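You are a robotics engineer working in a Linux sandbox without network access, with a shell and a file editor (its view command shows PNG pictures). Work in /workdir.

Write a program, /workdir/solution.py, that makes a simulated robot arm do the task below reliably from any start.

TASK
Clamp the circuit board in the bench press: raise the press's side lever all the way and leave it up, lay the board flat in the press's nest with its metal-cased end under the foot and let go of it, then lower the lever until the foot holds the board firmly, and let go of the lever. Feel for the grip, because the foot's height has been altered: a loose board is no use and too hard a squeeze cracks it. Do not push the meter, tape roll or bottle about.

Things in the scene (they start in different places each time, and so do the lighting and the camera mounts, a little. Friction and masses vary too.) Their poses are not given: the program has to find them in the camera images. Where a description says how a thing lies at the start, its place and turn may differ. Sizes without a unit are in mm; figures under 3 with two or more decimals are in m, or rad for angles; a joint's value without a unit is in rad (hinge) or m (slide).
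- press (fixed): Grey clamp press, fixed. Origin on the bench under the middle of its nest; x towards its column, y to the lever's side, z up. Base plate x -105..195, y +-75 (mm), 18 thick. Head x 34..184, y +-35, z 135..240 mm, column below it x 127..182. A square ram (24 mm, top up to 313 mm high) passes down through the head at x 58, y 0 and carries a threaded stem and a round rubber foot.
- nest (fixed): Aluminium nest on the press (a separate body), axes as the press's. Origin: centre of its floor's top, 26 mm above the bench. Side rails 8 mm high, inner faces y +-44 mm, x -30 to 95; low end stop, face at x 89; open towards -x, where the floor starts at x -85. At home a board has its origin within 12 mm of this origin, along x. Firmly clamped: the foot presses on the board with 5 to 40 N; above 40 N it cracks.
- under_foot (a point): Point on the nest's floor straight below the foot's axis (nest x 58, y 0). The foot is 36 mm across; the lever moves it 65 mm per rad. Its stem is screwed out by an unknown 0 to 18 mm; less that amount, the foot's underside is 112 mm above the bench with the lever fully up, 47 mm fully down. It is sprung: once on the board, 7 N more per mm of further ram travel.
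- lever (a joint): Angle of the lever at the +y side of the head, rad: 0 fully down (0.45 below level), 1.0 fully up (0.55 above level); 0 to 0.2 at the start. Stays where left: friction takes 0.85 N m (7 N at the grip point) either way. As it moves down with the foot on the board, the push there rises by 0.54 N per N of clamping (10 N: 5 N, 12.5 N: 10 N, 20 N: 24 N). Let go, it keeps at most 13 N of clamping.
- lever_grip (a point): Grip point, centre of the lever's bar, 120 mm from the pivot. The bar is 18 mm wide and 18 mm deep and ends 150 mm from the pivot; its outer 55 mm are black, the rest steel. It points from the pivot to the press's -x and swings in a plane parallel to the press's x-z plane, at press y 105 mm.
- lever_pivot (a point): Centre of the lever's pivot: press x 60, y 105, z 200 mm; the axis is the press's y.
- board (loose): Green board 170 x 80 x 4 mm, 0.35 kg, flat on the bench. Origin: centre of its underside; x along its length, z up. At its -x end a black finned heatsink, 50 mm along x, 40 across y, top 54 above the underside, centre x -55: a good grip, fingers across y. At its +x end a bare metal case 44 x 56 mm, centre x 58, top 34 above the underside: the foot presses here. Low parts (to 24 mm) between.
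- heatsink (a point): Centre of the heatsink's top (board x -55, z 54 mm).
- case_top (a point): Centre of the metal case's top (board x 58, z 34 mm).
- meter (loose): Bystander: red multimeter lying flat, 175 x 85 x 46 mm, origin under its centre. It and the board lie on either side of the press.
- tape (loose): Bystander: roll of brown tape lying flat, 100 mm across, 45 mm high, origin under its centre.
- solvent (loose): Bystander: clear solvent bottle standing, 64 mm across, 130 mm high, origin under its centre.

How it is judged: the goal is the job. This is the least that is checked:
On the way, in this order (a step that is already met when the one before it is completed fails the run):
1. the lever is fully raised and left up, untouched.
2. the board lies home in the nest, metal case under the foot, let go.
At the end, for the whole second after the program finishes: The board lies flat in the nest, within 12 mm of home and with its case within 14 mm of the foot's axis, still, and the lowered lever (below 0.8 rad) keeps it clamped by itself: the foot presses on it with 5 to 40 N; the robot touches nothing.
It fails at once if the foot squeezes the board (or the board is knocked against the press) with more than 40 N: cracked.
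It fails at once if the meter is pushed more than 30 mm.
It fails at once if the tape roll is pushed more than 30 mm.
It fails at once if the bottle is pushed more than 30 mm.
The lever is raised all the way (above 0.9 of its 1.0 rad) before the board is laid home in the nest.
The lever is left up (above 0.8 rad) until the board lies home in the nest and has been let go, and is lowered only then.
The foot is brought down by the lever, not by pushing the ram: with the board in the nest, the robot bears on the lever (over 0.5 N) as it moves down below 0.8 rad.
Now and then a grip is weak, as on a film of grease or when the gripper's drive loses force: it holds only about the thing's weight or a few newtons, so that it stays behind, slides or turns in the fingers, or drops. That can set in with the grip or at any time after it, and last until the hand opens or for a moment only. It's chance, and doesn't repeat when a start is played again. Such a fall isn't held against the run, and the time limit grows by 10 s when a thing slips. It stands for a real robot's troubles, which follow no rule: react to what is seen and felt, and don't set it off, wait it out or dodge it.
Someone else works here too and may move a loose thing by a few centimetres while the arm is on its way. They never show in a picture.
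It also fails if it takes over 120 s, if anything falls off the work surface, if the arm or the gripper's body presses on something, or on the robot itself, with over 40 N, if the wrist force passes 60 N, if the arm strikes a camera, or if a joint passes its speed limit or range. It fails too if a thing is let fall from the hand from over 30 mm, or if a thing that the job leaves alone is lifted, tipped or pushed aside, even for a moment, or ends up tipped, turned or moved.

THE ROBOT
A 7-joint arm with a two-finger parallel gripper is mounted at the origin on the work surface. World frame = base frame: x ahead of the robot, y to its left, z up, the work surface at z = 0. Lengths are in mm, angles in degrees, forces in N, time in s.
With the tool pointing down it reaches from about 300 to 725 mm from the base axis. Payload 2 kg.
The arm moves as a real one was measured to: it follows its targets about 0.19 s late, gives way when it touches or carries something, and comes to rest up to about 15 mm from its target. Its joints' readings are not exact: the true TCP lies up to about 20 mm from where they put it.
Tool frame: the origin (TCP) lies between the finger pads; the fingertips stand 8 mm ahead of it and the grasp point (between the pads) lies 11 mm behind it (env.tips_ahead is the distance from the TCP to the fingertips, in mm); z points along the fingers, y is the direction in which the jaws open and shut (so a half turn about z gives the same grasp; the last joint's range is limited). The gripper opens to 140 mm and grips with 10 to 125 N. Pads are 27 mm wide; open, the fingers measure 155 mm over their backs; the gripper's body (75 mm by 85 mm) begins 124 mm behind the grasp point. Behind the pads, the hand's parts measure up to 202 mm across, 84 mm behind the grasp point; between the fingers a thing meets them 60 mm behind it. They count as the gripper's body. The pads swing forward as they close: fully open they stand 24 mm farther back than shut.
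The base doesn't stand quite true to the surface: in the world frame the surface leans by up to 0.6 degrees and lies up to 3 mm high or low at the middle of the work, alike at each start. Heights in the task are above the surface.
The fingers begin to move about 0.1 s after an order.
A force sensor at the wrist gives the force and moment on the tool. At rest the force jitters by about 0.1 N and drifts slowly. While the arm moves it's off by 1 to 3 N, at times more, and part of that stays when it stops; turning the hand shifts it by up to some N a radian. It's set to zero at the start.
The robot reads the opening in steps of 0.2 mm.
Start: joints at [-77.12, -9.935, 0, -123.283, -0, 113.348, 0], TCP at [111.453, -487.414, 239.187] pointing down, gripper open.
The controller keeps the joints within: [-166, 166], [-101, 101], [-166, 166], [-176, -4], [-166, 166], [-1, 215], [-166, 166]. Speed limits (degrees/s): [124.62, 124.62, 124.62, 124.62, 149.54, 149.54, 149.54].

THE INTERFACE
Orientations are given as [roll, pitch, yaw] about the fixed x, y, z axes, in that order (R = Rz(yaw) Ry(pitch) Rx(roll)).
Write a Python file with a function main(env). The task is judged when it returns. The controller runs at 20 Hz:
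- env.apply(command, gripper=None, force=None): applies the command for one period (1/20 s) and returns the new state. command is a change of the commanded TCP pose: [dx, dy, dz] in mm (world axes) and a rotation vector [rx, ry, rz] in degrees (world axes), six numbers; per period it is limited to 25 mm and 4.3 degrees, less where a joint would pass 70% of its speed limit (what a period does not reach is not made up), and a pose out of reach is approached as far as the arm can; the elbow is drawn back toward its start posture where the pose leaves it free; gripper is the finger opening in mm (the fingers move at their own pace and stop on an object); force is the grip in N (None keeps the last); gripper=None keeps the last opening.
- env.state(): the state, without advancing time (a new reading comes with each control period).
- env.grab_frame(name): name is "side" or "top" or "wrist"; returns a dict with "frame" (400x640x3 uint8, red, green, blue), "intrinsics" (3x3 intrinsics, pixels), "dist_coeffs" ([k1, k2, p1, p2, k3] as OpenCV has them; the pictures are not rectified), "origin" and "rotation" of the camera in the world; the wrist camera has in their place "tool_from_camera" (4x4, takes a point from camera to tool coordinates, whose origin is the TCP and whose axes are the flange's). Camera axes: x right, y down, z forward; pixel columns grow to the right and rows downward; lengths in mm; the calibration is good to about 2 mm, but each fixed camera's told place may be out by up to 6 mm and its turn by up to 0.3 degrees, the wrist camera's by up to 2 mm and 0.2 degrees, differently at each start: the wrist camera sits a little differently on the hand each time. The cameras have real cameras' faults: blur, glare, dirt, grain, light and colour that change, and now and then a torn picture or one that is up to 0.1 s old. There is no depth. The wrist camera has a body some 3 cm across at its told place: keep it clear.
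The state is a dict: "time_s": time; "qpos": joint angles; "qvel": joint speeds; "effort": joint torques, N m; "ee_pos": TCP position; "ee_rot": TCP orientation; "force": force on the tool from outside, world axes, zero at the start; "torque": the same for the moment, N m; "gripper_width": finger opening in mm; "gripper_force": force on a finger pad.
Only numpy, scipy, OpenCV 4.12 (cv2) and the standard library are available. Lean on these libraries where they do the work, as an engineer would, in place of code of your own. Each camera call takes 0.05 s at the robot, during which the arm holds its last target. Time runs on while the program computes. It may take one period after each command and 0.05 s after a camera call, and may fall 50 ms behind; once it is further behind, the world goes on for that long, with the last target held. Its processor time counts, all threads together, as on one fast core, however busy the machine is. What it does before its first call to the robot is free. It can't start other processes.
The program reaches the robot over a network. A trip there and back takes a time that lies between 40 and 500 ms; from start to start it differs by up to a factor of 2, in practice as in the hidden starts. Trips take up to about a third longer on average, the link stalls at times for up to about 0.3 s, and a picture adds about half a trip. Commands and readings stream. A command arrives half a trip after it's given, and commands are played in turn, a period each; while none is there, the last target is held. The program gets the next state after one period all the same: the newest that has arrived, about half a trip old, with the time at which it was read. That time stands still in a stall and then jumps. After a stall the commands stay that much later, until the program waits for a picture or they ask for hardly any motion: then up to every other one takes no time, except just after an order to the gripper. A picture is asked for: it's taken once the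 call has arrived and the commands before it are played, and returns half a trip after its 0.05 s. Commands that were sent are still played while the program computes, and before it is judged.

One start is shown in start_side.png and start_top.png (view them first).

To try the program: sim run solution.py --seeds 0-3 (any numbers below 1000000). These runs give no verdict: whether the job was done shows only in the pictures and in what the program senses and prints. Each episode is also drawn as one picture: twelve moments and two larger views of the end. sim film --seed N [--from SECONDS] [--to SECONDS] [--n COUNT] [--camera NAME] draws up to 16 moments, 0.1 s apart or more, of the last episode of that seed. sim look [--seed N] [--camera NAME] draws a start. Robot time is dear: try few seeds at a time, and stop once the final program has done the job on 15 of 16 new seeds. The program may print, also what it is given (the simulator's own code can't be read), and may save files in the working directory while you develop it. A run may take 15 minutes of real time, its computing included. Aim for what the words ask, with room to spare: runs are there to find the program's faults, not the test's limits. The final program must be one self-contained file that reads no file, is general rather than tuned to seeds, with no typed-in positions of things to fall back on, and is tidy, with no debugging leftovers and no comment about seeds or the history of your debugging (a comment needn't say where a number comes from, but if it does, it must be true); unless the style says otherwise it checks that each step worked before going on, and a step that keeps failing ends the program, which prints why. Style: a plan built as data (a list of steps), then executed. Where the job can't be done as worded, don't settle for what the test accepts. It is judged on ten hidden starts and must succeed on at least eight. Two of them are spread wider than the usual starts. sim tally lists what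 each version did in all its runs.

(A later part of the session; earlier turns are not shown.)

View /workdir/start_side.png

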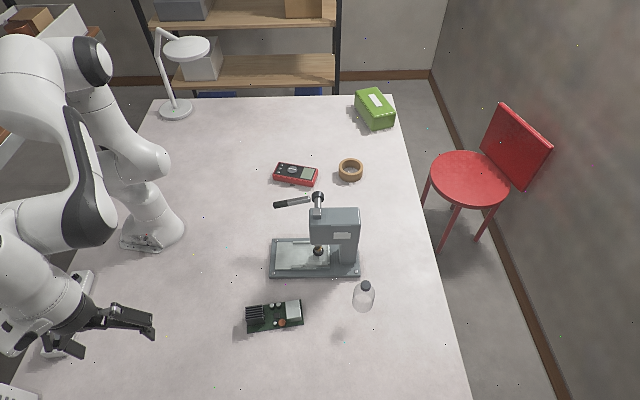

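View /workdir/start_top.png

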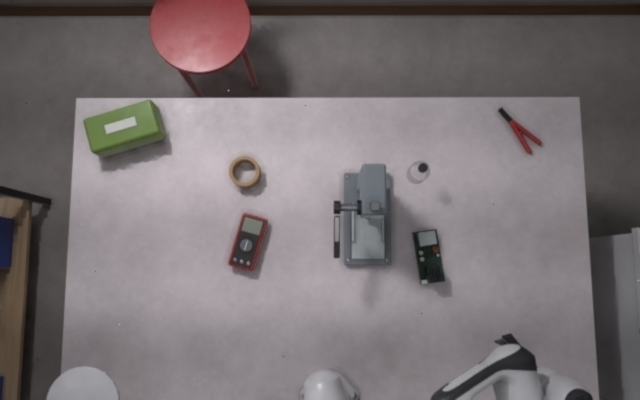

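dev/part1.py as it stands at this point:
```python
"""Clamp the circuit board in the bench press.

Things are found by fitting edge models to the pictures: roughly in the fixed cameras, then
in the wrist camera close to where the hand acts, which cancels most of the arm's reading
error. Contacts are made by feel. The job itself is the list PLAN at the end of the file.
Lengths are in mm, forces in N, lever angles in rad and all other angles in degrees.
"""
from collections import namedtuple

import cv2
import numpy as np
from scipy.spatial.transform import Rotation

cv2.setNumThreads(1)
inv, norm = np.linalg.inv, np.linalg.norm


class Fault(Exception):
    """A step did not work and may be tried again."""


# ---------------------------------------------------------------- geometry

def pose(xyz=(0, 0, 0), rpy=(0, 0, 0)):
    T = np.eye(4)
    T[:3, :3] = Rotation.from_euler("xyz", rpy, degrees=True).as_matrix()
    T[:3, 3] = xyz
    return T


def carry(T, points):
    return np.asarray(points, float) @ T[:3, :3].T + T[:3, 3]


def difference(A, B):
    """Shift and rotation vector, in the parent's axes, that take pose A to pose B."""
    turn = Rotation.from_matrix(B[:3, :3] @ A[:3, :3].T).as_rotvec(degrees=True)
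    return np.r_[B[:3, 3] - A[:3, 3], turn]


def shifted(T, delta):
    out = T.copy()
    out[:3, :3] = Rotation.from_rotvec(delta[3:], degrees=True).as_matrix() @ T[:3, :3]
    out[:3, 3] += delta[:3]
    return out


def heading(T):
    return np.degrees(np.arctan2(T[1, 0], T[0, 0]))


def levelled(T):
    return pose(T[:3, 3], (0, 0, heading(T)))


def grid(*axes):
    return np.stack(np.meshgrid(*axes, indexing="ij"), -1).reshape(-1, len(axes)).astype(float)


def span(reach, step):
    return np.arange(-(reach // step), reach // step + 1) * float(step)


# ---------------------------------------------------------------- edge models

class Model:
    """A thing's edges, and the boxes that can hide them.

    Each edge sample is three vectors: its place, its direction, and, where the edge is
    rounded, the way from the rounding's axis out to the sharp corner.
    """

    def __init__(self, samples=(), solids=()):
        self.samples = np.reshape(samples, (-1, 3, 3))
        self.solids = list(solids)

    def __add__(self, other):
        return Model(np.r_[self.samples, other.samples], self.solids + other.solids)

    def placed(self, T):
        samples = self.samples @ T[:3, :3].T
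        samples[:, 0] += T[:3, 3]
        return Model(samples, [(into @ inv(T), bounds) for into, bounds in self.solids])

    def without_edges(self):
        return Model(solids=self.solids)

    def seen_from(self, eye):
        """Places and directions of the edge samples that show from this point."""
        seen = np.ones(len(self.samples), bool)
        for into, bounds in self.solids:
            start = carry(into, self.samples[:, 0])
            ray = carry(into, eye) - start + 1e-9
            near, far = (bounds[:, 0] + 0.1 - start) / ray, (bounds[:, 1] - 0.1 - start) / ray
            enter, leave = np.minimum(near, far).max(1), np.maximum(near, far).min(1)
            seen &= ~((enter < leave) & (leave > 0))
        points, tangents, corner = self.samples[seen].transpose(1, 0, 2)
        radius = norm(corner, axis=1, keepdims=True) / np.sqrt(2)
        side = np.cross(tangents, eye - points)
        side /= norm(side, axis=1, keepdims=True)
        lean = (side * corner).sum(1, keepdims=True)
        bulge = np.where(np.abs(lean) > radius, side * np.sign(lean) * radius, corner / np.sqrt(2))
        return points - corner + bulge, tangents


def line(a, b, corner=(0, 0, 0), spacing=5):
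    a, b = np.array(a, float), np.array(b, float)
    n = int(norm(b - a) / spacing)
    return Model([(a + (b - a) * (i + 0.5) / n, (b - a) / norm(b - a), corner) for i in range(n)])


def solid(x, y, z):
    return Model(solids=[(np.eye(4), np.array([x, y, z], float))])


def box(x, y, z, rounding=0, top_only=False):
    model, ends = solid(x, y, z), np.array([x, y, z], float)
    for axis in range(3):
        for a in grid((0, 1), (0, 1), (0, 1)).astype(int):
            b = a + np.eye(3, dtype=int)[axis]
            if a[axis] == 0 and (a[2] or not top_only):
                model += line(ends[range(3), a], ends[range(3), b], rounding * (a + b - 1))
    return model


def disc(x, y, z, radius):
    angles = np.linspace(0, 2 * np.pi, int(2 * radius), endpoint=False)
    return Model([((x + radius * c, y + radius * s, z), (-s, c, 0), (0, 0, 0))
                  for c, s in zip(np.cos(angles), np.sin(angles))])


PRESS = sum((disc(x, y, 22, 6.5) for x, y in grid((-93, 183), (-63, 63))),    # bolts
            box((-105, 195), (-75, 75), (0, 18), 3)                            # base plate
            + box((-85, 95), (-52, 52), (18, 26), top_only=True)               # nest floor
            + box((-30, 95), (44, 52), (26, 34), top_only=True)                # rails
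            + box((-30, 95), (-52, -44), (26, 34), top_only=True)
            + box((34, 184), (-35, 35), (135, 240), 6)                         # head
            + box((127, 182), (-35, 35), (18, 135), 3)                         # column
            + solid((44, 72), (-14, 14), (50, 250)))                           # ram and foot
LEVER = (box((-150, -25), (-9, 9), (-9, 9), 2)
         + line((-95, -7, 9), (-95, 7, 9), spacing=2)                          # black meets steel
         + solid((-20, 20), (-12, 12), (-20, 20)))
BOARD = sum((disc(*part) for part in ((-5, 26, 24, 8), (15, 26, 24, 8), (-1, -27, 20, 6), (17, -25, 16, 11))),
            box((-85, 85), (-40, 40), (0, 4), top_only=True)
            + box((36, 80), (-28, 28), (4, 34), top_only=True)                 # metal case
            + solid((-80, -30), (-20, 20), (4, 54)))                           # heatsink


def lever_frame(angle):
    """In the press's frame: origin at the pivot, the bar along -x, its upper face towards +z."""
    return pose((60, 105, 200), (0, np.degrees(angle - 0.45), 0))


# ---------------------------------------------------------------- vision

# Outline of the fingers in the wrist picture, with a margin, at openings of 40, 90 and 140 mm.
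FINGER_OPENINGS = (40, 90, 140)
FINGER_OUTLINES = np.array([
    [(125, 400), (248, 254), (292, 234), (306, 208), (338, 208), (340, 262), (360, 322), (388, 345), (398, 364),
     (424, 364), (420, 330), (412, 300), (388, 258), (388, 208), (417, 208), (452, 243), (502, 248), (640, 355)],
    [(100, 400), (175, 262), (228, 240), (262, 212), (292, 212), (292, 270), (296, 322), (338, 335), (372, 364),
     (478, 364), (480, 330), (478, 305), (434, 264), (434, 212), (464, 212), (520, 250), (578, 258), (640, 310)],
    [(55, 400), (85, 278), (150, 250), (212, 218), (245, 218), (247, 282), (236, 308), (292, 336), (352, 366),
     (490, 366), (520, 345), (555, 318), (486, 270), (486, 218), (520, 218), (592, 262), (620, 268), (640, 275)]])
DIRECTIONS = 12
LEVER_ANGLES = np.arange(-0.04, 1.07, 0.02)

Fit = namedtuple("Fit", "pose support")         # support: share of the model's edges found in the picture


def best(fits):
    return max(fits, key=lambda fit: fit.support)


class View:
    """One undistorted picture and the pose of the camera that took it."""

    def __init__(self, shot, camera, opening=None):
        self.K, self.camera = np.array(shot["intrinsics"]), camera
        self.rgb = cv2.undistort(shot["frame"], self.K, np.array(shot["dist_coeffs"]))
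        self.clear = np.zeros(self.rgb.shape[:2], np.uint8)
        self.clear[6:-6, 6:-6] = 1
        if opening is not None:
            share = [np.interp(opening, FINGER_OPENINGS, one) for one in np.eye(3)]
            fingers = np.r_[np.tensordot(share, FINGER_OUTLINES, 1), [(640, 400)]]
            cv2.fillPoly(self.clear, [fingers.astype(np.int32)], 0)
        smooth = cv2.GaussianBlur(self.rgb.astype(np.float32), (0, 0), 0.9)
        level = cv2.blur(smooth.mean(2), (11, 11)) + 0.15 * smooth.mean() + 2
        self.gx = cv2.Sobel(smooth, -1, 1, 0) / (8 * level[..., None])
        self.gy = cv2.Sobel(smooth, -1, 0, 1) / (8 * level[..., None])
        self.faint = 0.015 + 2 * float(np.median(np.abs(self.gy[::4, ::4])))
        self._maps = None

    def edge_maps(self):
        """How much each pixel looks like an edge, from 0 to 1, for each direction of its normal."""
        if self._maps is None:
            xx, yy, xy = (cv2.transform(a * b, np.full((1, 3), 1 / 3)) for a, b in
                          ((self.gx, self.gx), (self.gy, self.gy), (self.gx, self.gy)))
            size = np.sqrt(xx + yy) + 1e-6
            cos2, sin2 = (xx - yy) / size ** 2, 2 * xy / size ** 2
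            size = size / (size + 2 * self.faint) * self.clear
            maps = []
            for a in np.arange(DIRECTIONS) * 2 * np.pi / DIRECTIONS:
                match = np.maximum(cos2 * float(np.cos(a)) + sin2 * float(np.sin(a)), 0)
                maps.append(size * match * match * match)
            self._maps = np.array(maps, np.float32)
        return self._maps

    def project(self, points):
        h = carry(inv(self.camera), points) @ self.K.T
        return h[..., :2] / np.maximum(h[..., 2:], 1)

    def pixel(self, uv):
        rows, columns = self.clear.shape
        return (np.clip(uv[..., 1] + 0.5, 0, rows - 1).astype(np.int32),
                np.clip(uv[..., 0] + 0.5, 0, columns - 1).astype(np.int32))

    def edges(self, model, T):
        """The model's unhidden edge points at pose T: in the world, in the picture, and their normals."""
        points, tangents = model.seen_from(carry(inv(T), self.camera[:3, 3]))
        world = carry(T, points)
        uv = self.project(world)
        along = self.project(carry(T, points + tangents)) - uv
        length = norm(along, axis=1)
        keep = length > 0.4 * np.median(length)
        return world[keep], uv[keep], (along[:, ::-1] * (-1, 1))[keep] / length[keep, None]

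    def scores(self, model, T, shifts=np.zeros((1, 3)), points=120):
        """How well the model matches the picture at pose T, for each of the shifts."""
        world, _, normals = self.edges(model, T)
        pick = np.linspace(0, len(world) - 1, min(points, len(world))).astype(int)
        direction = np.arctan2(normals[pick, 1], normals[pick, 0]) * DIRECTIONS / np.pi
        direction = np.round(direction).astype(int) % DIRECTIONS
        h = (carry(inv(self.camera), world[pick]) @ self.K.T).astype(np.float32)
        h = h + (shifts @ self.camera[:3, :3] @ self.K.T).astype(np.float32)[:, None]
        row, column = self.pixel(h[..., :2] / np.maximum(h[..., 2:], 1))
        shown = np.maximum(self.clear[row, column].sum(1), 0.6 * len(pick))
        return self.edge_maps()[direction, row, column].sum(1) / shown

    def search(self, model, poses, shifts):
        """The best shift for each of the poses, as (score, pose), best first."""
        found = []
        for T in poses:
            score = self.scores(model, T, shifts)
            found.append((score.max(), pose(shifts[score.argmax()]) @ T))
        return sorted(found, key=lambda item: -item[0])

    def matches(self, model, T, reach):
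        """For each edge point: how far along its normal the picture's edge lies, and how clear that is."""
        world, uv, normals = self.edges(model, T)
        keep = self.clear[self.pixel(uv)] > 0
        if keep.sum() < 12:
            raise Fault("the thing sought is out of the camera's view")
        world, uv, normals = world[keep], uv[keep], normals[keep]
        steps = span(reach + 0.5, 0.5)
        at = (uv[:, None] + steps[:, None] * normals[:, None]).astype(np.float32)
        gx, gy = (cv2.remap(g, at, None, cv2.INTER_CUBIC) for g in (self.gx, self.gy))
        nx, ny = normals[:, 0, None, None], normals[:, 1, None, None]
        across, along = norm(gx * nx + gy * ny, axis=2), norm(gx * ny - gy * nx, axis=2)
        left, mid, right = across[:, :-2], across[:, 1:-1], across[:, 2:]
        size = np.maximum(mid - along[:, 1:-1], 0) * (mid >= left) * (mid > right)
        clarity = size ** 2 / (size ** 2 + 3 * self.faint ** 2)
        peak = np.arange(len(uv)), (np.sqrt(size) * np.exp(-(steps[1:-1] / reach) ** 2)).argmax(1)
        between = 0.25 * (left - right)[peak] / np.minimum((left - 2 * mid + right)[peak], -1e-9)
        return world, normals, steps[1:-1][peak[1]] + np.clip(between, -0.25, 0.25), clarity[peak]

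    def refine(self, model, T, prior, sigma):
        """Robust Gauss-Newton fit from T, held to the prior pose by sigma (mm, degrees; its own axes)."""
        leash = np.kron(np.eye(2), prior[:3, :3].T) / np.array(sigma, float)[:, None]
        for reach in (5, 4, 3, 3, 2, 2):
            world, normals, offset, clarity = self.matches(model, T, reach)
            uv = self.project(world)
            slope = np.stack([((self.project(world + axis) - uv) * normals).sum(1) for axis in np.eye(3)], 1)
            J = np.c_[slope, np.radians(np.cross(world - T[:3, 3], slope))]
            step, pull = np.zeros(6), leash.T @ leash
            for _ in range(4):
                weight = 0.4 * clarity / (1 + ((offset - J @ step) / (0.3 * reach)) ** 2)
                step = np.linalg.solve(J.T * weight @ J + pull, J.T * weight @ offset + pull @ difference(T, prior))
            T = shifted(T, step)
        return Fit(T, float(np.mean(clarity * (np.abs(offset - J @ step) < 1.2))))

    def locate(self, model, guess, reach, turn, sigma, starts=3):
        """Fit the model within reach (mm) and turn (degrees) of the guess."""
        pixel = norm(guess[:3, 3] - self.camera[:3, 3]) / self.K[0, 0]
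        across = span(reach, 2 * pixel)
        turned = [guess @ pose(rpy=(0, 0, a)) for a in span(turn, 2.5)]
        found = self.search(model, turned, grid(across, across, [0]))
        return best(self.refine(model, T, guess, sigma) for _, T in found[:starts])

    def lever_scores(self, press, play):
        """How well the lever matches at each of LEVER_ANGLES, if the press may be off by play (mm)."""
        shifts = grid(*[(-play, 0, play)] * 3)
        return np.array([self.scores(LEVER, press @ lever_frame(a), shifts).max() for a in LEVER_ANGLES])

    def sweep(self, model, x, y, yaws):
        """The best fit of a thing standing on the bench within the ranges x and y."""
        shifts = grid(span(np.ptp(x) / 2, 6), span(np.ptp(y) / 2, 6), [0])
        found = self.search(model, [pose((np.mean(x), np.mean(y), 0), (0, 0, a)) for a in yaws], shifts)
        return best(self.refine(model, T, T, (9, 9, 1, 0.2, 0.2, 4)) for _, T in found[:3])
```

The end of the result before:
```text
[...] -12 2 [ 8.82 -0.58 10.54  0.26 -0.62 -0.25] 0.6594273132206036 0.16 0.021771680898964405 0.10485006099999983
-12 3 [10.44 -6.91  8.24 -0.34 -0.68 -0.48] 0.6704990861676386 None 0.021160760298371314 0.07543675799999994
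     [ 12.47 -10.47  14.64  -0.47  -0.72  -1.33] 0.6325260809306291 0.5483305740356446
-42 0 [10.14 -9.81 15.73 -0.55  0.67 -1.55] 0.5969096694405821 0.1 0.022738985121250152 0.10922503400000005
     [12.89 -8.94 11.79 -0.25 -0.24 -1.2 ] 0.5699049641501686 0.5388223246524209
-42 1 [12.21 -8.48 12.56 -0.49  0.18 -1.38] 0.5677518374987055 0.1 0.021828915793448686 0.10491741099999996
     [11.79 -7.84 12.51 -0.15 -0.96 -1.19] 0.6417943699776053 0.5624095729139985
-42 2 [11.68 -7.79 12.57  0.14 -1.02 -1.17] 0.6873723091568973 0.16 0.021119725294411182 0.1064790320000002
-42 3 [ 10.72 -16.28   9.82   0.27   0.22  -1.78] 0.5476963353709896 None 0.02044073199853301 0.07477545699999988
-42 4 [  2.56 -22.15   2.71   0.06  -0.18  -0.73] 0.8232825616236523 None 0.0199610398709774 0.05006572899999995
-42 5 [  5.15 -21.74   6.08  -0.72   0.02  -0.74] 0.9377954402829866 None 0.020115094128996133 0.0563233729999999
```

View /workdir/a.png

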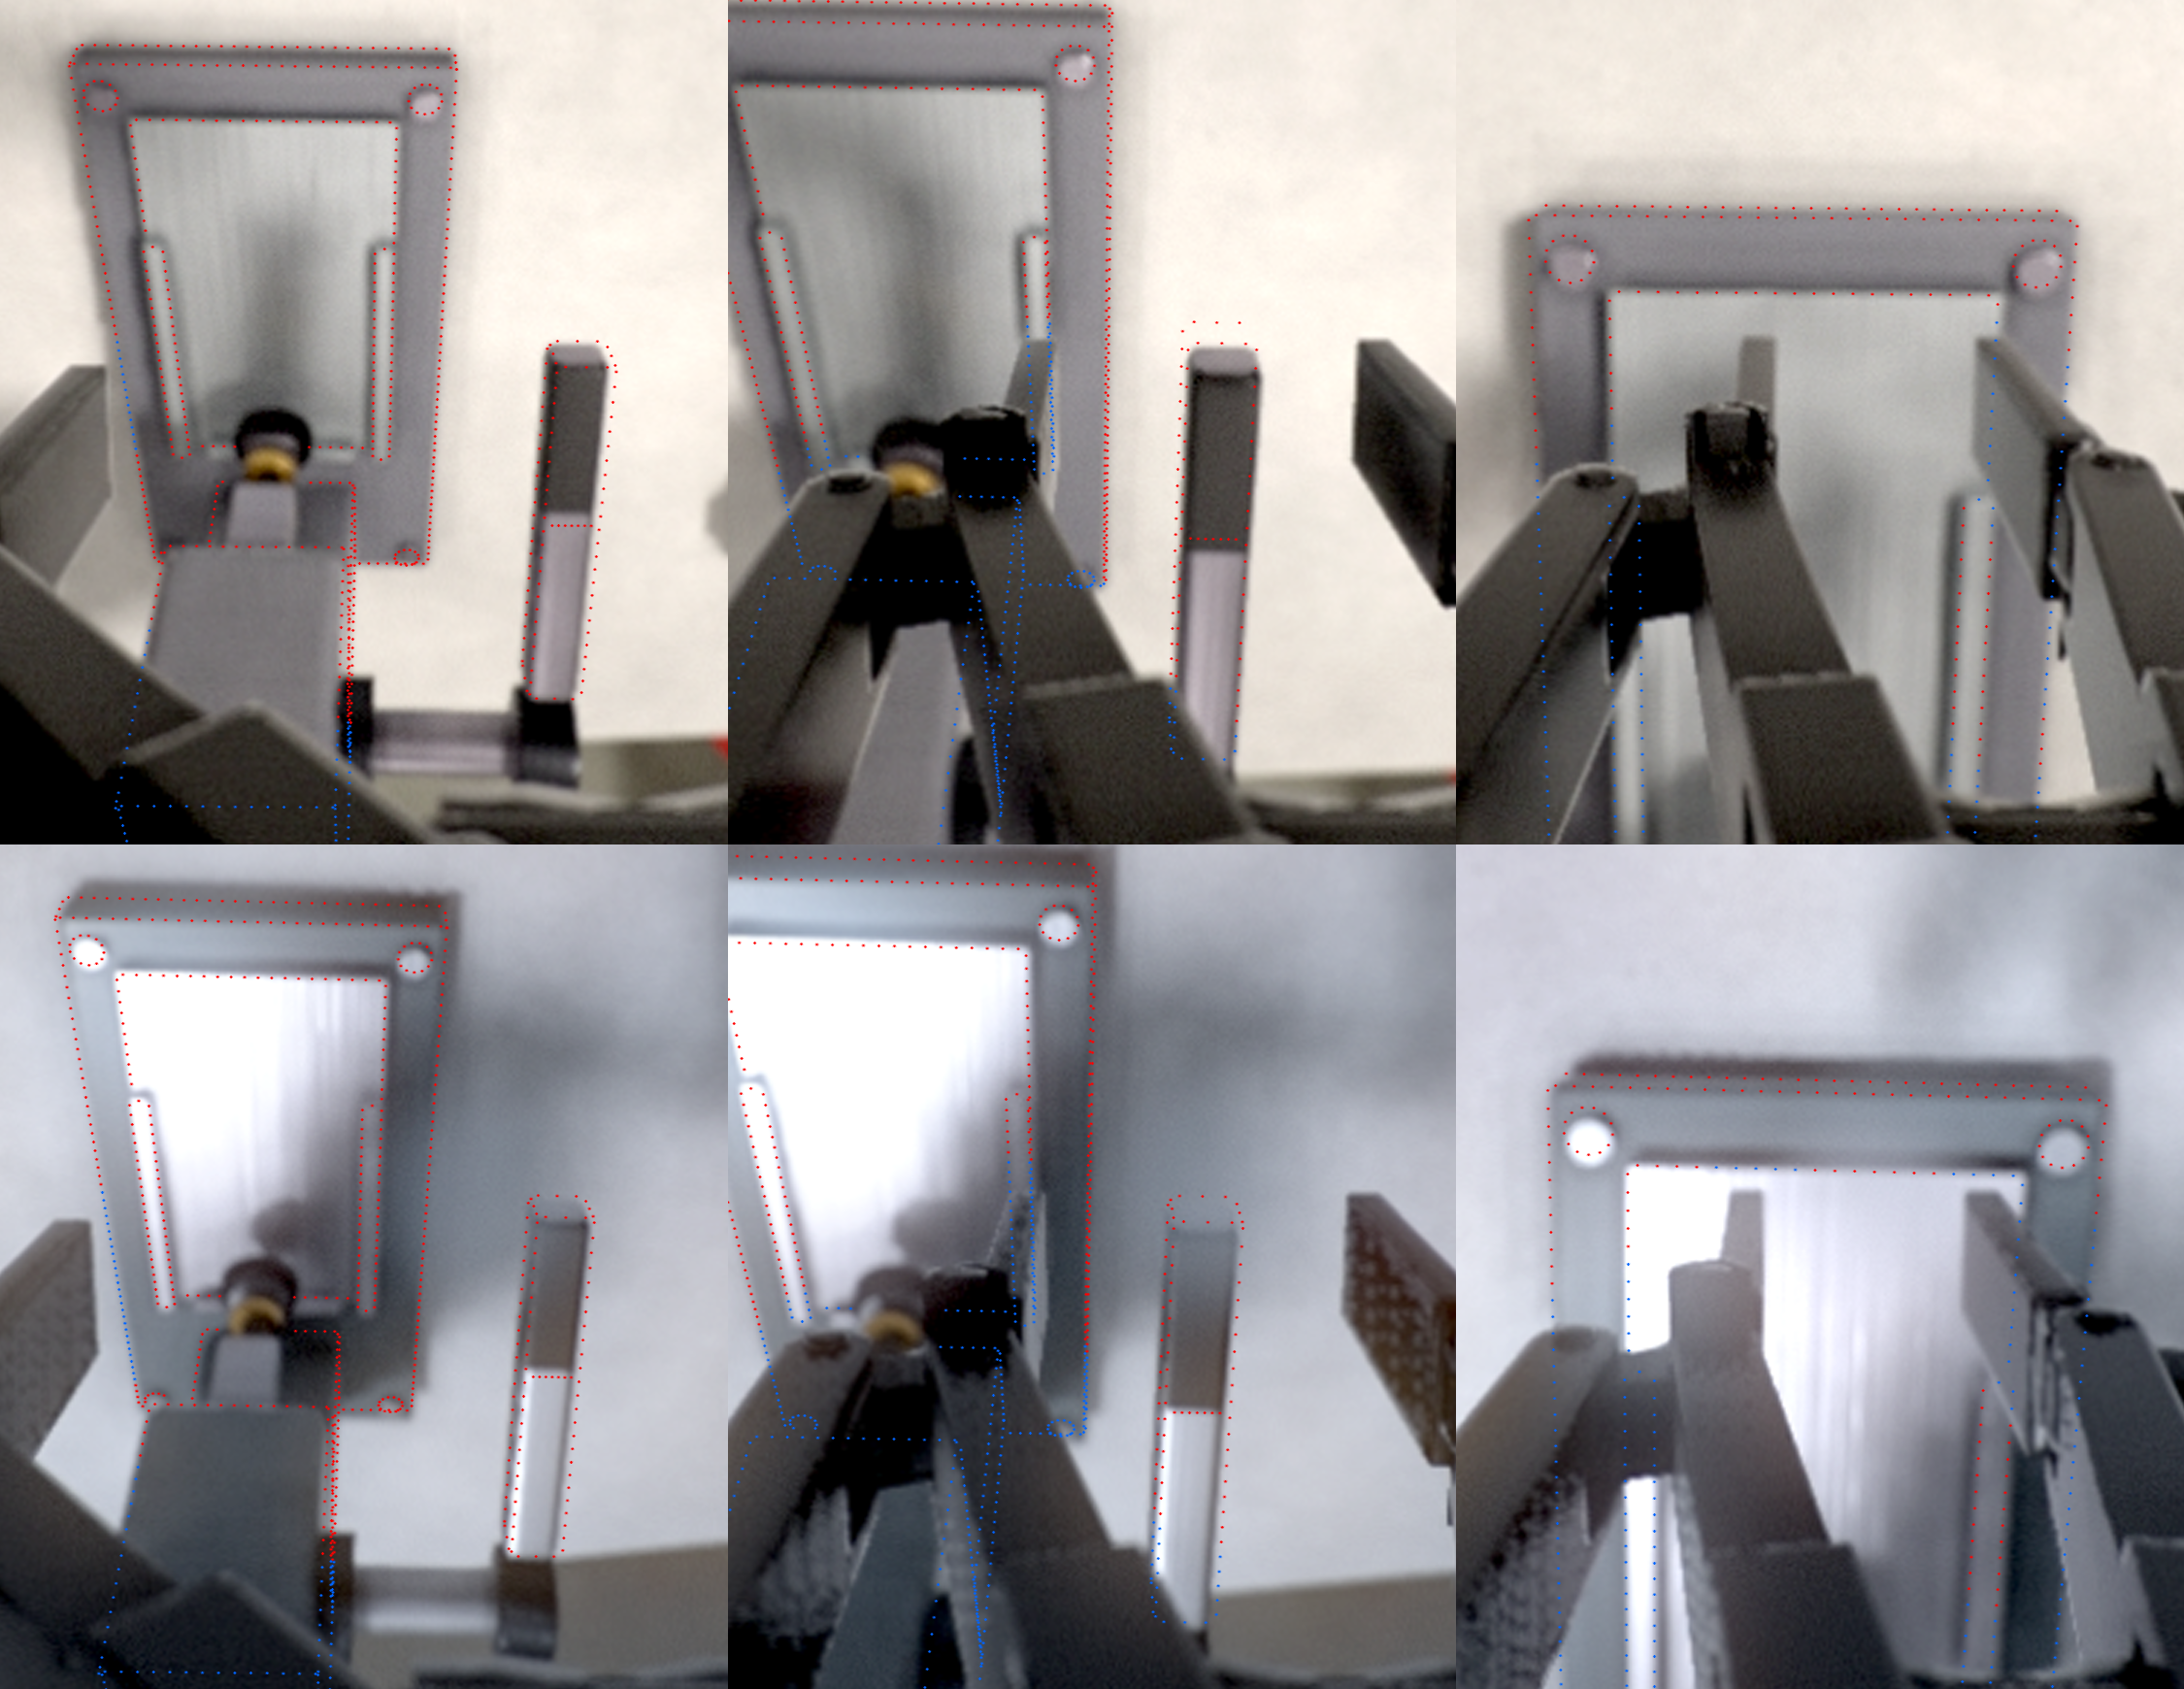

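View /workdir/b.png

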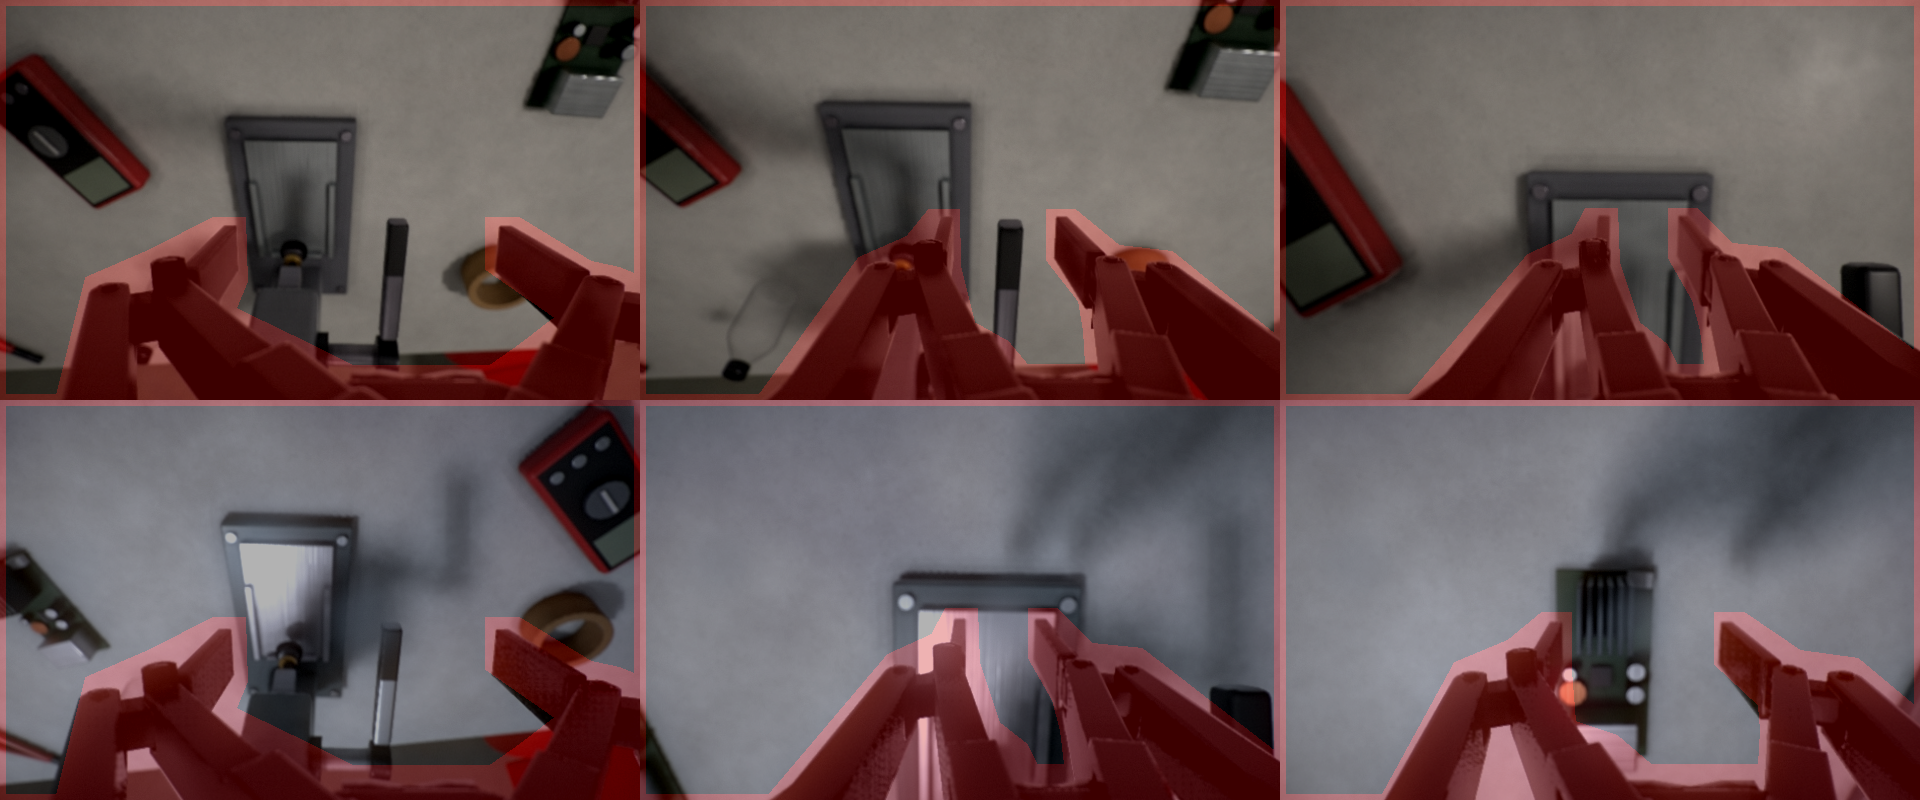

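```bash
cd /workdir; cat > dev/part2.py <<'E'


# ---------------------------------------------------------------- the arm

PERIOD = 0.05


class Arm:
    """Guarded motion. Free moves are open loop; servo() takes out what joint friction leaves."""

    def __init__(self, env):
        self.env = env
        self.state = env.state()
        self.command = self.pose
        self.zero = np.zeros(3)
        self.forces = deque([np.zeros(3)], 3)
        self.holding = None                     # least opening, while something is in the hand

    @property
    def pose(self):
        return pose(self.state["ee_pos"], self.state["ee_rot"])

    @property
    def opening(self):
        return self.state["gripper_width"]

    @property
    def force(self):
        return np.mean(self.forces, 0) - self.zero

    def tare(self):
        self.zero = np.mean(self.forces, 0)

    def step(self, delta=np.zeros(6), limit=None, opening=None, grip=None):
        """One control period, and more while the link stalls, so that the arm never moves blind."""
        self.command = shifted(self.command, delta)
        before = self.state["time_s"]
        self.state = self.env.apply(delta, opening, grip)
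        if limit is not None and self.state["time_s"] == before == self.earlier:
            while self.state["time_s"] == before:
                self.state = self.env.apply(np.zeros(6))
        self.earlier = before
        self.forces.append(np.array(self.state["force"]))
        if self.holding is not None and self.opening < self.holding:
            self.holding = None
            raise Fault("the grip was lost")
        if limit is not None and norm(self.force) > limit:
            force = norm(self.force)
            self.relax()
            raise Fault(f"the hand met {force:.0f} N unexpectedly")

    def relax(self):
        """Take the strain off by bringing the target back to where the hand is."""
        back = difference(self.command, self.pose)
        n = int(max(norm(back[:3]) / 12, norm(back[3:]) / 2)) + 1
        for _ in range(n):
            self.step(back / n)
        self.rest()

    def rest(self, least=0.55, most=1.5):
        """Wait until the commands have been played and the hand is still."""
        start, recent = self.state["time_s"], deque([self.pose], 4)
        while True:
            self.step()
            recent.append(self.pose)
            waited = self.state["time_s"] - start
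            if waited > most or (waited > least and norm(difference(recent[0], recent[-1])[:3]) < 0.7):
                return

    def move(self, *waypoints, speed=220, limit=18, opening=None):
        """Pass through the waypoints with rounded corners. Returns before the arm has caught up."""
        self.tare()
        steps, last = [], self.command
        for T in waypoints:
            delta = difference(last, T)
            n = int(max(norm(delta[:3]) / speed, norm(delta[3:]) / 50) / PERIOD) + 1
            steps += [delta / n] * n
            last = T
        smooth = np.apply_along_axis(np.convolve, 0, np.array(steps), np.ones(7) / 7)
        for delta in smooth[:-1]:
            self.step(delta, limit, opening)
            opening = None
        self.step(difference(self.command, last), limit)

    def servo(self, goal, tolerance, speed=30, limit=12, until=None, seconds=3, point=(0, 0, 0)):
        """Steer the measured pose to the goal; stops early, returning True, once until() holds.

        The tolerance (mm, degrees) is along the goal's axes, at the given point of the tool.
        """
        axes, at = np.kron(np.eye(2), goal[:3, :3]), pose(point)
        seconds += norm(difference(self.pose, goal)[:3]) / speed
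        for _ in range(int(seconds / PERIOD)):
            if until and until():
                return True
            error = difference(self.pose @ at, goal @ at) @ axes
            if np.all(np.abs(error) < tolerance):
                break
            delta = axes @ np.clip(1.2 * error, -speed, speed) * PERIOD
            self.step(difference(self.command, shifted(self.command @ at, delta) @ inv(at)), limit)
        return False

    def jaws(self, opening, grip=None):
        """Order an opening and wait until the fingers have stopped."""
        self.holding = None
        self.step(opening=opening, grip=grip)
        start, recent = self.state["time_s"], deque([self.opening], 5)
        while self.state["time_s"] < start + 2.5 and abs(self.opening - opening) > 2:
            self.step()
            recent.append(self.opening)
            if self.state["time_s"] > start + 0.8 and np.ptp(recent) < 0.3:
                break

    def grasp(self, width, grip):
        self.jaws(0, grip)
        if abs(self.opening - width) > 5:
            raise Fault(f"the fingers closed to {self.opening:.0f} mm, not {width}")
        self.holding = width - 6

    def view(self, name):
        shot = self.env.grab_frame(name)
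        self.state = self.env.state()
        if name == "wrist":
            return View(shot, self.pose @ shot["tool_from_camera"], self.opening)
        return View(shot, pose(shot["origin"], shot["rotation"]))


# ---------------------------------------------------------------- the job

def hand(xyz, tilt=0):
    """Tool pose pointing down, jaws across y, the fingertips swung towards +x by tilt."""
    return pose(xyz, (180, -tilt, 0))


LOOKOUT = hand((-130, 70, 315), 20)             # press frame: shows the nest, head and lever
LANE = -140                                     # press x at which the hand can pass the lever sideways
HEATSINK_GRIP = hand((-53, 0, 30))              # board frame
HOVER = pose((0, 0, 62)) @ HEATSINK_GRIP        # board frame: fingertips well above the heatsink
BOARD_OPENING = 80
HOME = pose((-3, 0, 26))                        # press frame: a little short of the end stop
ABOVE_HOME = pose((0, 0, 20)) @ HOME            # midway between touching the rails and the foot
LEVER_RADIUS = 120
LEVER_TILT = 15
LEVER_FRICTION = 7
CLAMPING_PUSH = 9                               # push beyond friction; clamps with about 17 N


def on_lever(angle, height, tool_point):
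    """Press frame: the hand with tool_point at this height over the lever's grip point."""
    return hand(carry(lever_frame(angle), (-LEVER_RADIUS, 0, height)), LEVER_TILT) @ inv(pose(tool_point))


def gripping_lever(angle):
    return on_lever(angle, 0, (0, 0, -11))


def pushing_lever(angle):
    return on_lever(angle, 9, (-13, 0, 8))      # the near edge of the shut fingertips on the bar's top


def angle_at(pose_at, tool):
    """The lever angle at which pose_at() comes closest to the tool's pose."""
    x, _, z = tool[:3, 3] - pose_at(0.45)[:3, 3]
    return 0.45 + np.arctan2(z, LEVER_RADIUS - x)


class Job:
    """The steps of the plan, and what they know. Wrist-camera poses are as the arm's readings have them."""

    def __init__(self, env):
        self.arm = Arm(env)
        self.press_top = self.press_side = None     # the press in the fixed cameras
        self.press = self.nest = None               # the press from the lookout, and from over the nest
        self.lever = None
        self.board = self.held = self.picked_from = None

    # ----- looking

    def look(self, camera, find, least, what):
        """Take pictures until find(view) gives a fit with enough support."""
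        for _ in range(3):
            view = self.arm.view(camera)
            fit = find(view)
            if fit.support >= least:
                return view, fit.pose
        raise Fault(f"{what} is not seen in the {camera} camera (support {fit.support:.2f})")

    def survey(self):
        model = PRESS + LEVER.placed(lever_frame(0.1))
        _, self.press_top = self.look(
            "top", lambda v: v.sweep(model, (400, 780), (-280, 280), span(40, 4)), 0.38, "the press")
        _, self.press_side = self.look(
            "side", lambda v: v.locate(PRESS, self.press_top, 24, 2.5, (15, 15, 3, 0.3, 0.3, 2)), 0.38, "the press")
        self.press = levelled(self.press_top)
        x, y = self.arm.pose[:2, 3]
        bearing = np.degrees(np.arctan2(y, x)) / 2
        self.arm.move(pose(rpy=(0, 0, bearing)) @ hand((450, 0, 330)), self.press @ LOOKOUT, speed=280)

    def sight_lever(self):
        """Measure the press and the lever's angle from the lookout."""
        self.arm.move(self.press @ LOOKOUT, opening=140)
        self.arm.rest()
        self.arm.jaws(140)
        guess, sigma = levelled(self.press), (30, 30, 12, 0.7, 0.7, 3)
        wrist, press = self.look("wrist", lambda v: v.locate(PRESS, guess, 40, 2.5, sigma), 0.35, "the press")
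        score = wrist.lever_scores(press, 2) + self.arm.view("side").lever_scores(self.press_side, 1)
        self.lever = LEVER_ANGLES[score.argmax()]
        self.press = wrist.refine(PRESS + LEVER.placed(lever_frame(self.lever)), press, guess, sigma).pose

    def find_board(self):
        """Search the whole bench from the top camera."""
        _, board = self.look("top", lambda v: v.sweep(BOARD, (300, 760), (-540, 540), span(72, 6)), 0.58, "the board")
        self.board = levelled(self.press @ inv(self.press_top) @ board)

    def sight_board(self, reach):
        guess, sigma = self.board, (30, 30, 10, 1.5, 1.5, 10)
        view, self.board = self.look(
            "wrist", lambda v: v.locate(BOARD, guess, reach, reach / 4, sigma), 0.5, "the board")
        return view

    def check_hold(self):
        """See that the board still sits in the fingers as it was gripped. Returns the view."""
        guess = self.arm.pose @ self.held
        view, board = self.look("wrist", lambda v: v.locate(BOARD, guess, 6, 0, (4, 3, 3, 0.5, 3, 0.4)),
                                0.45, "the held board")
        slip = difference(self.held, inv(self.arm.pose) @ board)
        if norm(slip[:3]) > 10 or norm(slip[3:]) > 4:
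            raise Fault("the board has slipped in the fingers")
        return view, board

    # ----- the lever

    def lever_push(self, angle):
        """Force on the hand at right angles to the lever, upwards."""
        return self.arm.force @ (self.press @ lever_frame(angle))[:3, 2]

    def grip_lever(self):
        arm, grip = self.arm, self.press @ gripping_lever(self.lever)
        before = grip @ pose((0, 0, -45))
        arm.move(before, speed=160, opening=60)
        arm.move(grip, speed=60)
        arm.rest(0.4, 0.4)
        arm.servo(grip, (3, 2, 3, 1.5, 2, 1.5))
        arm.rest(0.3)
        arm.tare()
        arm.grasp(18, 30)

    def raise_lever(self):
        """Swing the lever up until its stop is felt."""
        arm = self.arm
        offset = difference(self.press @ gripping_lever(self.lever), arm.command)
        target = self.lever
        while True:
            reached = angle_at(gripping_lever, inv(self.press) @ arm.pose)
            if reached > 0.9 and -self.lever_push(reached) > LEVER_FRICTION + 7 or reached > 1.12:
                break
            if target > 1.35:
                raise Fault("the lever does not follow the hand")
            target += (40 if target < 1.0 else 12) * PERIOD / LEVER_RADIUS
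            arm.step(difference(arm.command, shifted(self.press @ gripping_lever(target), offset)), limit=35)
        arm.rest(0.3, 0.3)
        self.leave_lever()

    def leave_lever(self):
        self.arm.jaws(60)
        self.arm.move(self.arm.command @ pose((0, 0, -45)), speed=120, limit=30)

    def check_lever_up(self):
        self.sight_lever()
        if self.lever < 0.93:
            raise Fault(f"the lever stands at only {self.lever:.2f} rad")

    def lower_lever(self):
        """Push the lever down with the shut fingertips until the foot is felt to clamp."""
        arm, target = self.arm, 1.16
        start = self.press @ pushing_lever(target)
        arm.move(self.press @ hand((LANE, 60, 320), LEVER_TILT), pose((0, 0, 20)) @ start, start, opening=0)
        arm.rest(0.4, 0.4)
        arm.servo(start, (4, 1.5, 4, 1.5, 2, 2))
        arm.rest(0.3)
        arm.tare()
        free_running, friction = [], LEVER_FRICTION
        while True:
            tool = inv(self.press) @ arm.pose
            reached = angle_at(pushing_lever, tool)
            push = self.lever_push(reached)
            if 0.56 < reached < 0.8:
                free_running.append(push)
                friction = np.median(free_running)
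            elif reached <= 0.56 and friction < LEVER_FRICTION / 3:
                raise Fault("the fingertips are not on the lever")
            if reached < 0.62 and push > friction + CLAMPING_PUSH:
                break
            if reached < 0.04:
                raise Fault("the foot meets nothing")
            speed = 35 if target > 0.58 else 7 if push < friction + 3 else 3.5
            lower = target - speed * PERIOD / LEVER_RADIUS
            delta = difference(self.press @ pushing_lever(target), self.press @ pushing_lever(lower))
            delta[:3] += self.press[:3, 1] * (105 - tool[1, 3]) * 0.5 * PERIOD
            arm.step(delta, limit=24)
            target = lower
        self.lever = reached
        arm.move(self.press @ pushing_lever(reached + 0.35), speed=60, limit=40)

    def check_clamped(self):
        clamped_at = self.lever
        self.sight_lever()
        if self.lever > clamped_at + 0.15:
            raise Fault(f"the lever has come back up to {self.lever:.2f} rad")

    # ----- the board

    def in_lane(self, T, z=None):
        """T drawn back, if need be, to where the hand can pass the press and its lever."""
        local = inv(self.press) @ T
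        local[0, 3] = min(local[0, 3], LANE)
        if z is not None:
            local[2, 3] = z
        return self.press @ local

    def reach_board(self):
        """Come in low from the robot's side, which keeps the wide part of the hand under the lever."""
        hover = self.board @ HOVER
        high = (inv(self.press) @ self.arm.command)[2, 3]
        self.arm.move(self.in_lane(self.arm.command), self.in_lane(hover, (high + 100) / 2), self.in_lane(hover), hover,
                      opening=BOARD_OPENING)
        self.arm.rest()

    def grip_board(self):
        arm = self.arm
        for reach in (60, 30, 30):
            self.sight_board(reach)
            error = difference(arm.pose, self.board @ HOVER)
            if norm(error[:2]) < 14 and norm(error[3:]) < 8:
                break
            arm.move(self.board @ HOVER, speed=100)
            arm.rest()
        else:
            raise Fault("the hand does not come to rest over the heatsink")
        grip = self.board @ HEATSINK_GRIP
        arm.move(self.board @ HOVER @ pose((0, 0, 18)), speed=80)
        arm.move(grip, speed=35, limit=10)
        arm.rest(0.4, 0.4)
        arm.servo(grip, (3, 2, 3, 1, 1.2, 1))
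        arm.rest(0.3)
        arm.grasp(40, 70)
        self.picked_from = arm.pose
        self.held = inv(arm.pose) @ self.board
        self.held[1, 3] = 0                         # the jaws centre the heatsink and square it up
        self.held[:3, :3] = hand((0, 0, 0), np.degrees(np.arcsin(self.held[2, 0]))).T[:3, :3]

    def carrying(self, board):
        return board @ inv(self.held)

    def lift_board(self):
        up = levelled(self.arm.pose @ self.held)
        up[2, 3] = self.press[2, 3] + 52
        self.arm.move(self.carrying(up), speed=70)
        self.arm.rest()
        self.check_hold()

    def carry_board(self):
        arm = self.arm
        entry = self.in_lane(self.carrying(self.press @ pose((0, 0, 52))))
        y = (inv(self.press) @ arm.pose)[1, 3]
        beside = entry @ pose((0, -y, 0))
        if abs(y) > 140:
            near = entry @ pose((0, -np.sign(y) * 140, 0))
            arm.move(self.in_lane(arm.command), beside, near, speed=130, limit=12)
            arm.rest()
            self.check_hold()
        arm.move(entry, speed=70, limit=9)
        arm.rest(0.4, 0.4)
        arm.servo(self.carrying(self.press @ pose((-70, 0, 0)) @ ABOVE_HOME), (12, 4, 3, 1.5, 1.2, 1.5))
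        arm.servo(self.carrying(self.press @ ABOVE_HOME), (10, 4, 4, 2, 2, 2), speed=45, limit=8)
        arm.rest()
        self.nest = self.press

    def align_board(self):
        """Line the board up with the rails, both seen in the same picture."""
        arm = self.arm
        for _ in range(4):
            view, board = self.check_hold()
            model, guess = PRESS + BOARD.without_edges().placed(inv(self.nest) @ board), self.nest
            fit = view.locate(model, guess, 16, 0, (10, 10, 6, 0.5, 0.5, 0.6))
            if fit.support < 0.35:
                continue
            self.nest, self.held = fit.pose, inv(arm.pose) @ board
            between_rails = carry(inv(self.nest) @ board, [(-30, 0, 0), (85, 0, 0)])
            if np.abs(between_rails[:, 1]).max() < 1.6:
                return
            arm.tare()
            arm.servo(self.carrying(self.nest @ ABOVE_HOME), (4, 0.6, 4, 1.5, 1.5, 0.6), point=(82, 0, 0), seconds=2)
            arm.rest(0.3)
        raise Fault("the board cannot be lined up with the rails")

    def lay_board(self):
        arm = self.arm
        arm.tare()
        below = self.carrying(self.nest @ pose((0, 0, -14)) @ HOME)
        if not arm.servo(below, 1, speed=12, limit=20, until=lambda: arm.force[2] > 4.5, point=(82, 0, 0)):
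            raise Fault("the nest's floor is not felt")
        arm.rest(0.3, 0.3)
        arm.jaws(BOARD_OPENING)
        self.board = self.nest @ HOME
        arm.move(self.board @ HOVER, speed=100)
        arm.rest()

    def check_home(self):
        view = self.sight_board(30)
        model = PRESS + BOARD.without_edges().placed(inv(self.nest) @ self.board)
        self.nest = view.locate(model, self.nest, 8, 0, (6, 6, 6, 0.5, 0.5, 0.6)).pose
        error = difference(pose((0, 0, 26)), inv(self.nest) @ self.board)
        if np.any(np.abs(error) > (10, 5, 7, 3.5, 2.5, 4)):
            raise Fault(f"the board is off home by {np.round(error, 1)}")
        self.arm.move(self.in_lane(self.arm.command, 150), self.in_lane(self.arm.command, 300))

    def free_board(self):
        """After trouble with the board: set it down if it is still held, let go and draw back."""
        arm = self.arm
        arm.jaws(BOARD_OPENING)
        arm.move(pose((0, 0, 60)) @ arm.pose, speed=80)
        arm.move(self.in_lane(arm.command, 150), self.press @ LOOKOUT)
        arm.rest()


# ---------------------------------------------------------------- the plan

# After a Fault the step's remedy is run and the plan is taken up again at the step named by resume.
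Step = namedtuple("Step", "name action remedy resume", defaults=(None, None))

PLAN = [
    Step("find the press", Job.survey),
    Step("look at the lever", Job.sight_lever),
    Step("grip the lever", Job.grip_lever, Job.leave_lever, "look at the lever"),
    Step("raise the lever", Job.raise_lever, Job.leave_lever, "look at the lever"),
    Step("check that the lever stays up", Job.check_lever_up, None, "grip the lever"),
    Step("find the board", Job.find_board),
    Step("go to the board", Job.reach_board, Job.free_board, "find the board"),
    Step("grip the heatsink", Job.grip_board, Job.free_board, "find the board"),
    Step("lift the board", Job.lift_board, Job.free_board, "find the board"),
    Step("carry the board under the foot", Job.carry_board, Job.free_board, "find the board"),
    Step("line the board up with the rails", Job.align_board, Job.free_board, "find the board"),
    Step("lay the board in the nest", Job.lay_board, Job.free_board, "find the board"),
    Step("check that the board is home", Job.check_home, None, "grip the heatsink"),
    Step("lower the lever", Job.lower_lever, Job.leave_lever),
    Step("check that the lever stays down", Job.check_clamped, None, "lower the lever"),
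]
TRIES = 4


def main(env):
    job, names, faults = Job(env), [step.name for step in PLAN], Counter()
    index = 0
    while index < len(PLAN):
        step = PLAN[index]
        try:
            step.action(job)
            index += 1
        except Fault as fault:
            faults[step.name] += 1
            print(f"{job.arm.state['time_s']:.0f} s: could not {step.name}: {fault}")
            if step.remedy:
                try:
                    step.remedy(job)
                except Fault as second:
                    print(f"While recovering: {second}")
            if faults[step.name] == TRIES:
                print(f"Giving up: could not {step.name} in {TRIES} tries.")
                return
            index = names.index(step.resume or step.name)
    print(f"The board is clamped, after {job.arm.state['time_s']:.0f} s.")
E
sed -i 's/^from collections import namedtuple/from collections import Counter, deque, namedtuple/' dev/part1.py
sed -i 's/^        self.zero = np.zeros(3)/        self.earlier = None                     # time of the reading before the last\n&/' dev/part2.py
cat dev/part1.py dev/part2.py > solution.py
cat > dev/wrap.py <<'E'

# ======== dev harness
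import pickle, traceback
_main=main
def main(env):
    np.set_printoptions(precision=1,suppress=True,linewidth=200)
    rec={'log':[],'fr':[],'ev':[],'fits':[]}; G={'job':None,'step':''}
    class Env:
        tips_ahead=env.tips_ahead
        def state(s): return env.state()
        def apply(s,c,g=None,f=None):
            g,f=inject(G,g,f)
            st=env.apply(c,g,f);a=G['job'].arm
            rec['log'].append((G['step'],a.command.copy(),st,a.zero.copy()));return st
        def grab_frame(s,n):
            f=env.grab_frame(n);rec['fr'].append((n,f,env.state(),G['step']));return f
    for nm in ('locate','sweep'):
        def mk(o,nm):
            def w(self,model,*a,**k):
                r=o(self,model,*a,**k);kind='press' if len(model.samples)>400 else 'board'
                rec['fits'].append(dict(i=len(rec['fr'])-1,kind=kind,args=a,pose=r.pose,support=r.support,step=G['step'],camera=self.camera,samples=model.samples,solids=model.solids))
                if VERBOSE: print('      ',rec['fr'][-1][0],kind,'%.2f'%r.support,difference(a[0],r.pose) if nm=='locate' else r.pose[:3,3])
                return r
            return w
        setattr(View,nm,mk(getattr(View,nm),nm))
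    def wrap(fn,name):
        if fn is None: return None
        def w(job):
            G['job']=job;G['step']=name;G['t0']=job.arm.state['time_s']
            try: fn(job)
            finally:
                d={k:v for k,v in vars(job).items() if k!='arm'};rec['ev'].append((name,job.arm.state['time_s'],d,job.arm.pose))
                if VERBOSE: print('%.1f %s'%(job.arm.state['time_s'],name),'lever %.2f'%job.lever if 'lever' in name and job.lever is not None else '')
        return w
    PLAN[:]=[s._replace(action=wrap(s.action,s.name),remedy=wrap(s.remedy,'remedy')) for s in PLAN]
    try: _main(Env())
    except BaseException as e:
        print('EXC',repr(e));traceback.print_exc();raise
    finally:
        k='%06d'%(abs(rec['fr'][0][1]['origin'][0])*1000);print('KEY',k)
        pickle.dump(rec,open('dev/data/r_%s.pkl'%k,'wb'))
E
cat > dev/run.sh <<'E'
#!/bin/bash
# usage: run.sh seeds [verbose] [inject-file]
cd /workdir
(cat solution.py; echo "VERBOSE=${2:-1}"; if [ -n "$3" ]; then cat $3; else echo "def inject(G,g,f): return g,f"; fi; cat dev/wrap.py) > dev/cur.py
sim run dev/cur.py --seeds $1 > dev/out.txt; cat dev/out.txt
python3 - <<'P'
import re,os
for blk in re.split(r'(?m)^(?=seed \d+:)',open('dev/out.txt').read()):
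    m=re.match(r'seed (\d+):',blk);k=re.search(r'KEY (\d+)',blk)
    if m and k: os.rename(f'dev/data/r_{k[1]}.pkl',f'dev/data/run{m[1]}.pkl')
P
E
chmod +x dev/run.sh; dev/run.sh 5
```

```text
seed 5: ran (57.37 s, 1.46 s of it while the program computed)
  peaks (forces smoothed over 0.04 s; joint_speed as a share of its limit): {'wrist_N': 14.85, 'joint_speed': 0.37}
  printed:
           top press 0.68 [545.7  -8.5   0. ]
           side press 0.69 [ 0.9  1.8  1.8 -0.1  0.   0.3]
    4.2 find the press 
           wrist press 0.73 [ 9.8 -8.5 11.7 -0.3 -0.6 -0.4]
    6.3 look at the lever lever 0.18
    11.1 grip the lever lever 0.18
    17.0 raise the lever lever 0.18
    17 s: could not raise the lever: the lever does not follow the hand
    18.4 remedy 
           wrist press 0.70 [ 1.3  0.  -0.7 -0.4 -0.8 -0.1]
    21.1 look at the lever lever 0.84
    25.8 grip the lever lever 0.84
    29.7 raise the lever lever 0.84
    30 s: could not raise the lever: the lever does not follow the hand
    30.9 remedy 
           wrist press 0.71 [-0.3  0.   0.8 -0.4 -0.7 -0.1]
    33.6 look at the lever lever 0.96
    38.5 grip the lever lever 0.96
    42.1 raise the lever lever 0.96
    42 s: could not raise the lever: the lever does not follow the hand
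    43.4 remedy 
           wrist press 0.70 [-0.9  0.5  1.8 -0.3 -0.8 -0. ]
    46.1 look at the lever lever 1.02
    50.8 grip the lever lever 1.02
    54.3 raise the lever lever 1.02
    54 s: could not raise the lever: the lever does not follow the hand
    55.7 remedy 
    Giving up: could not raise the lever in 4 tries.
    KEY 364108
seed 5 drawn, picture: /workdir/pics/film_35_5.png
1 run
```

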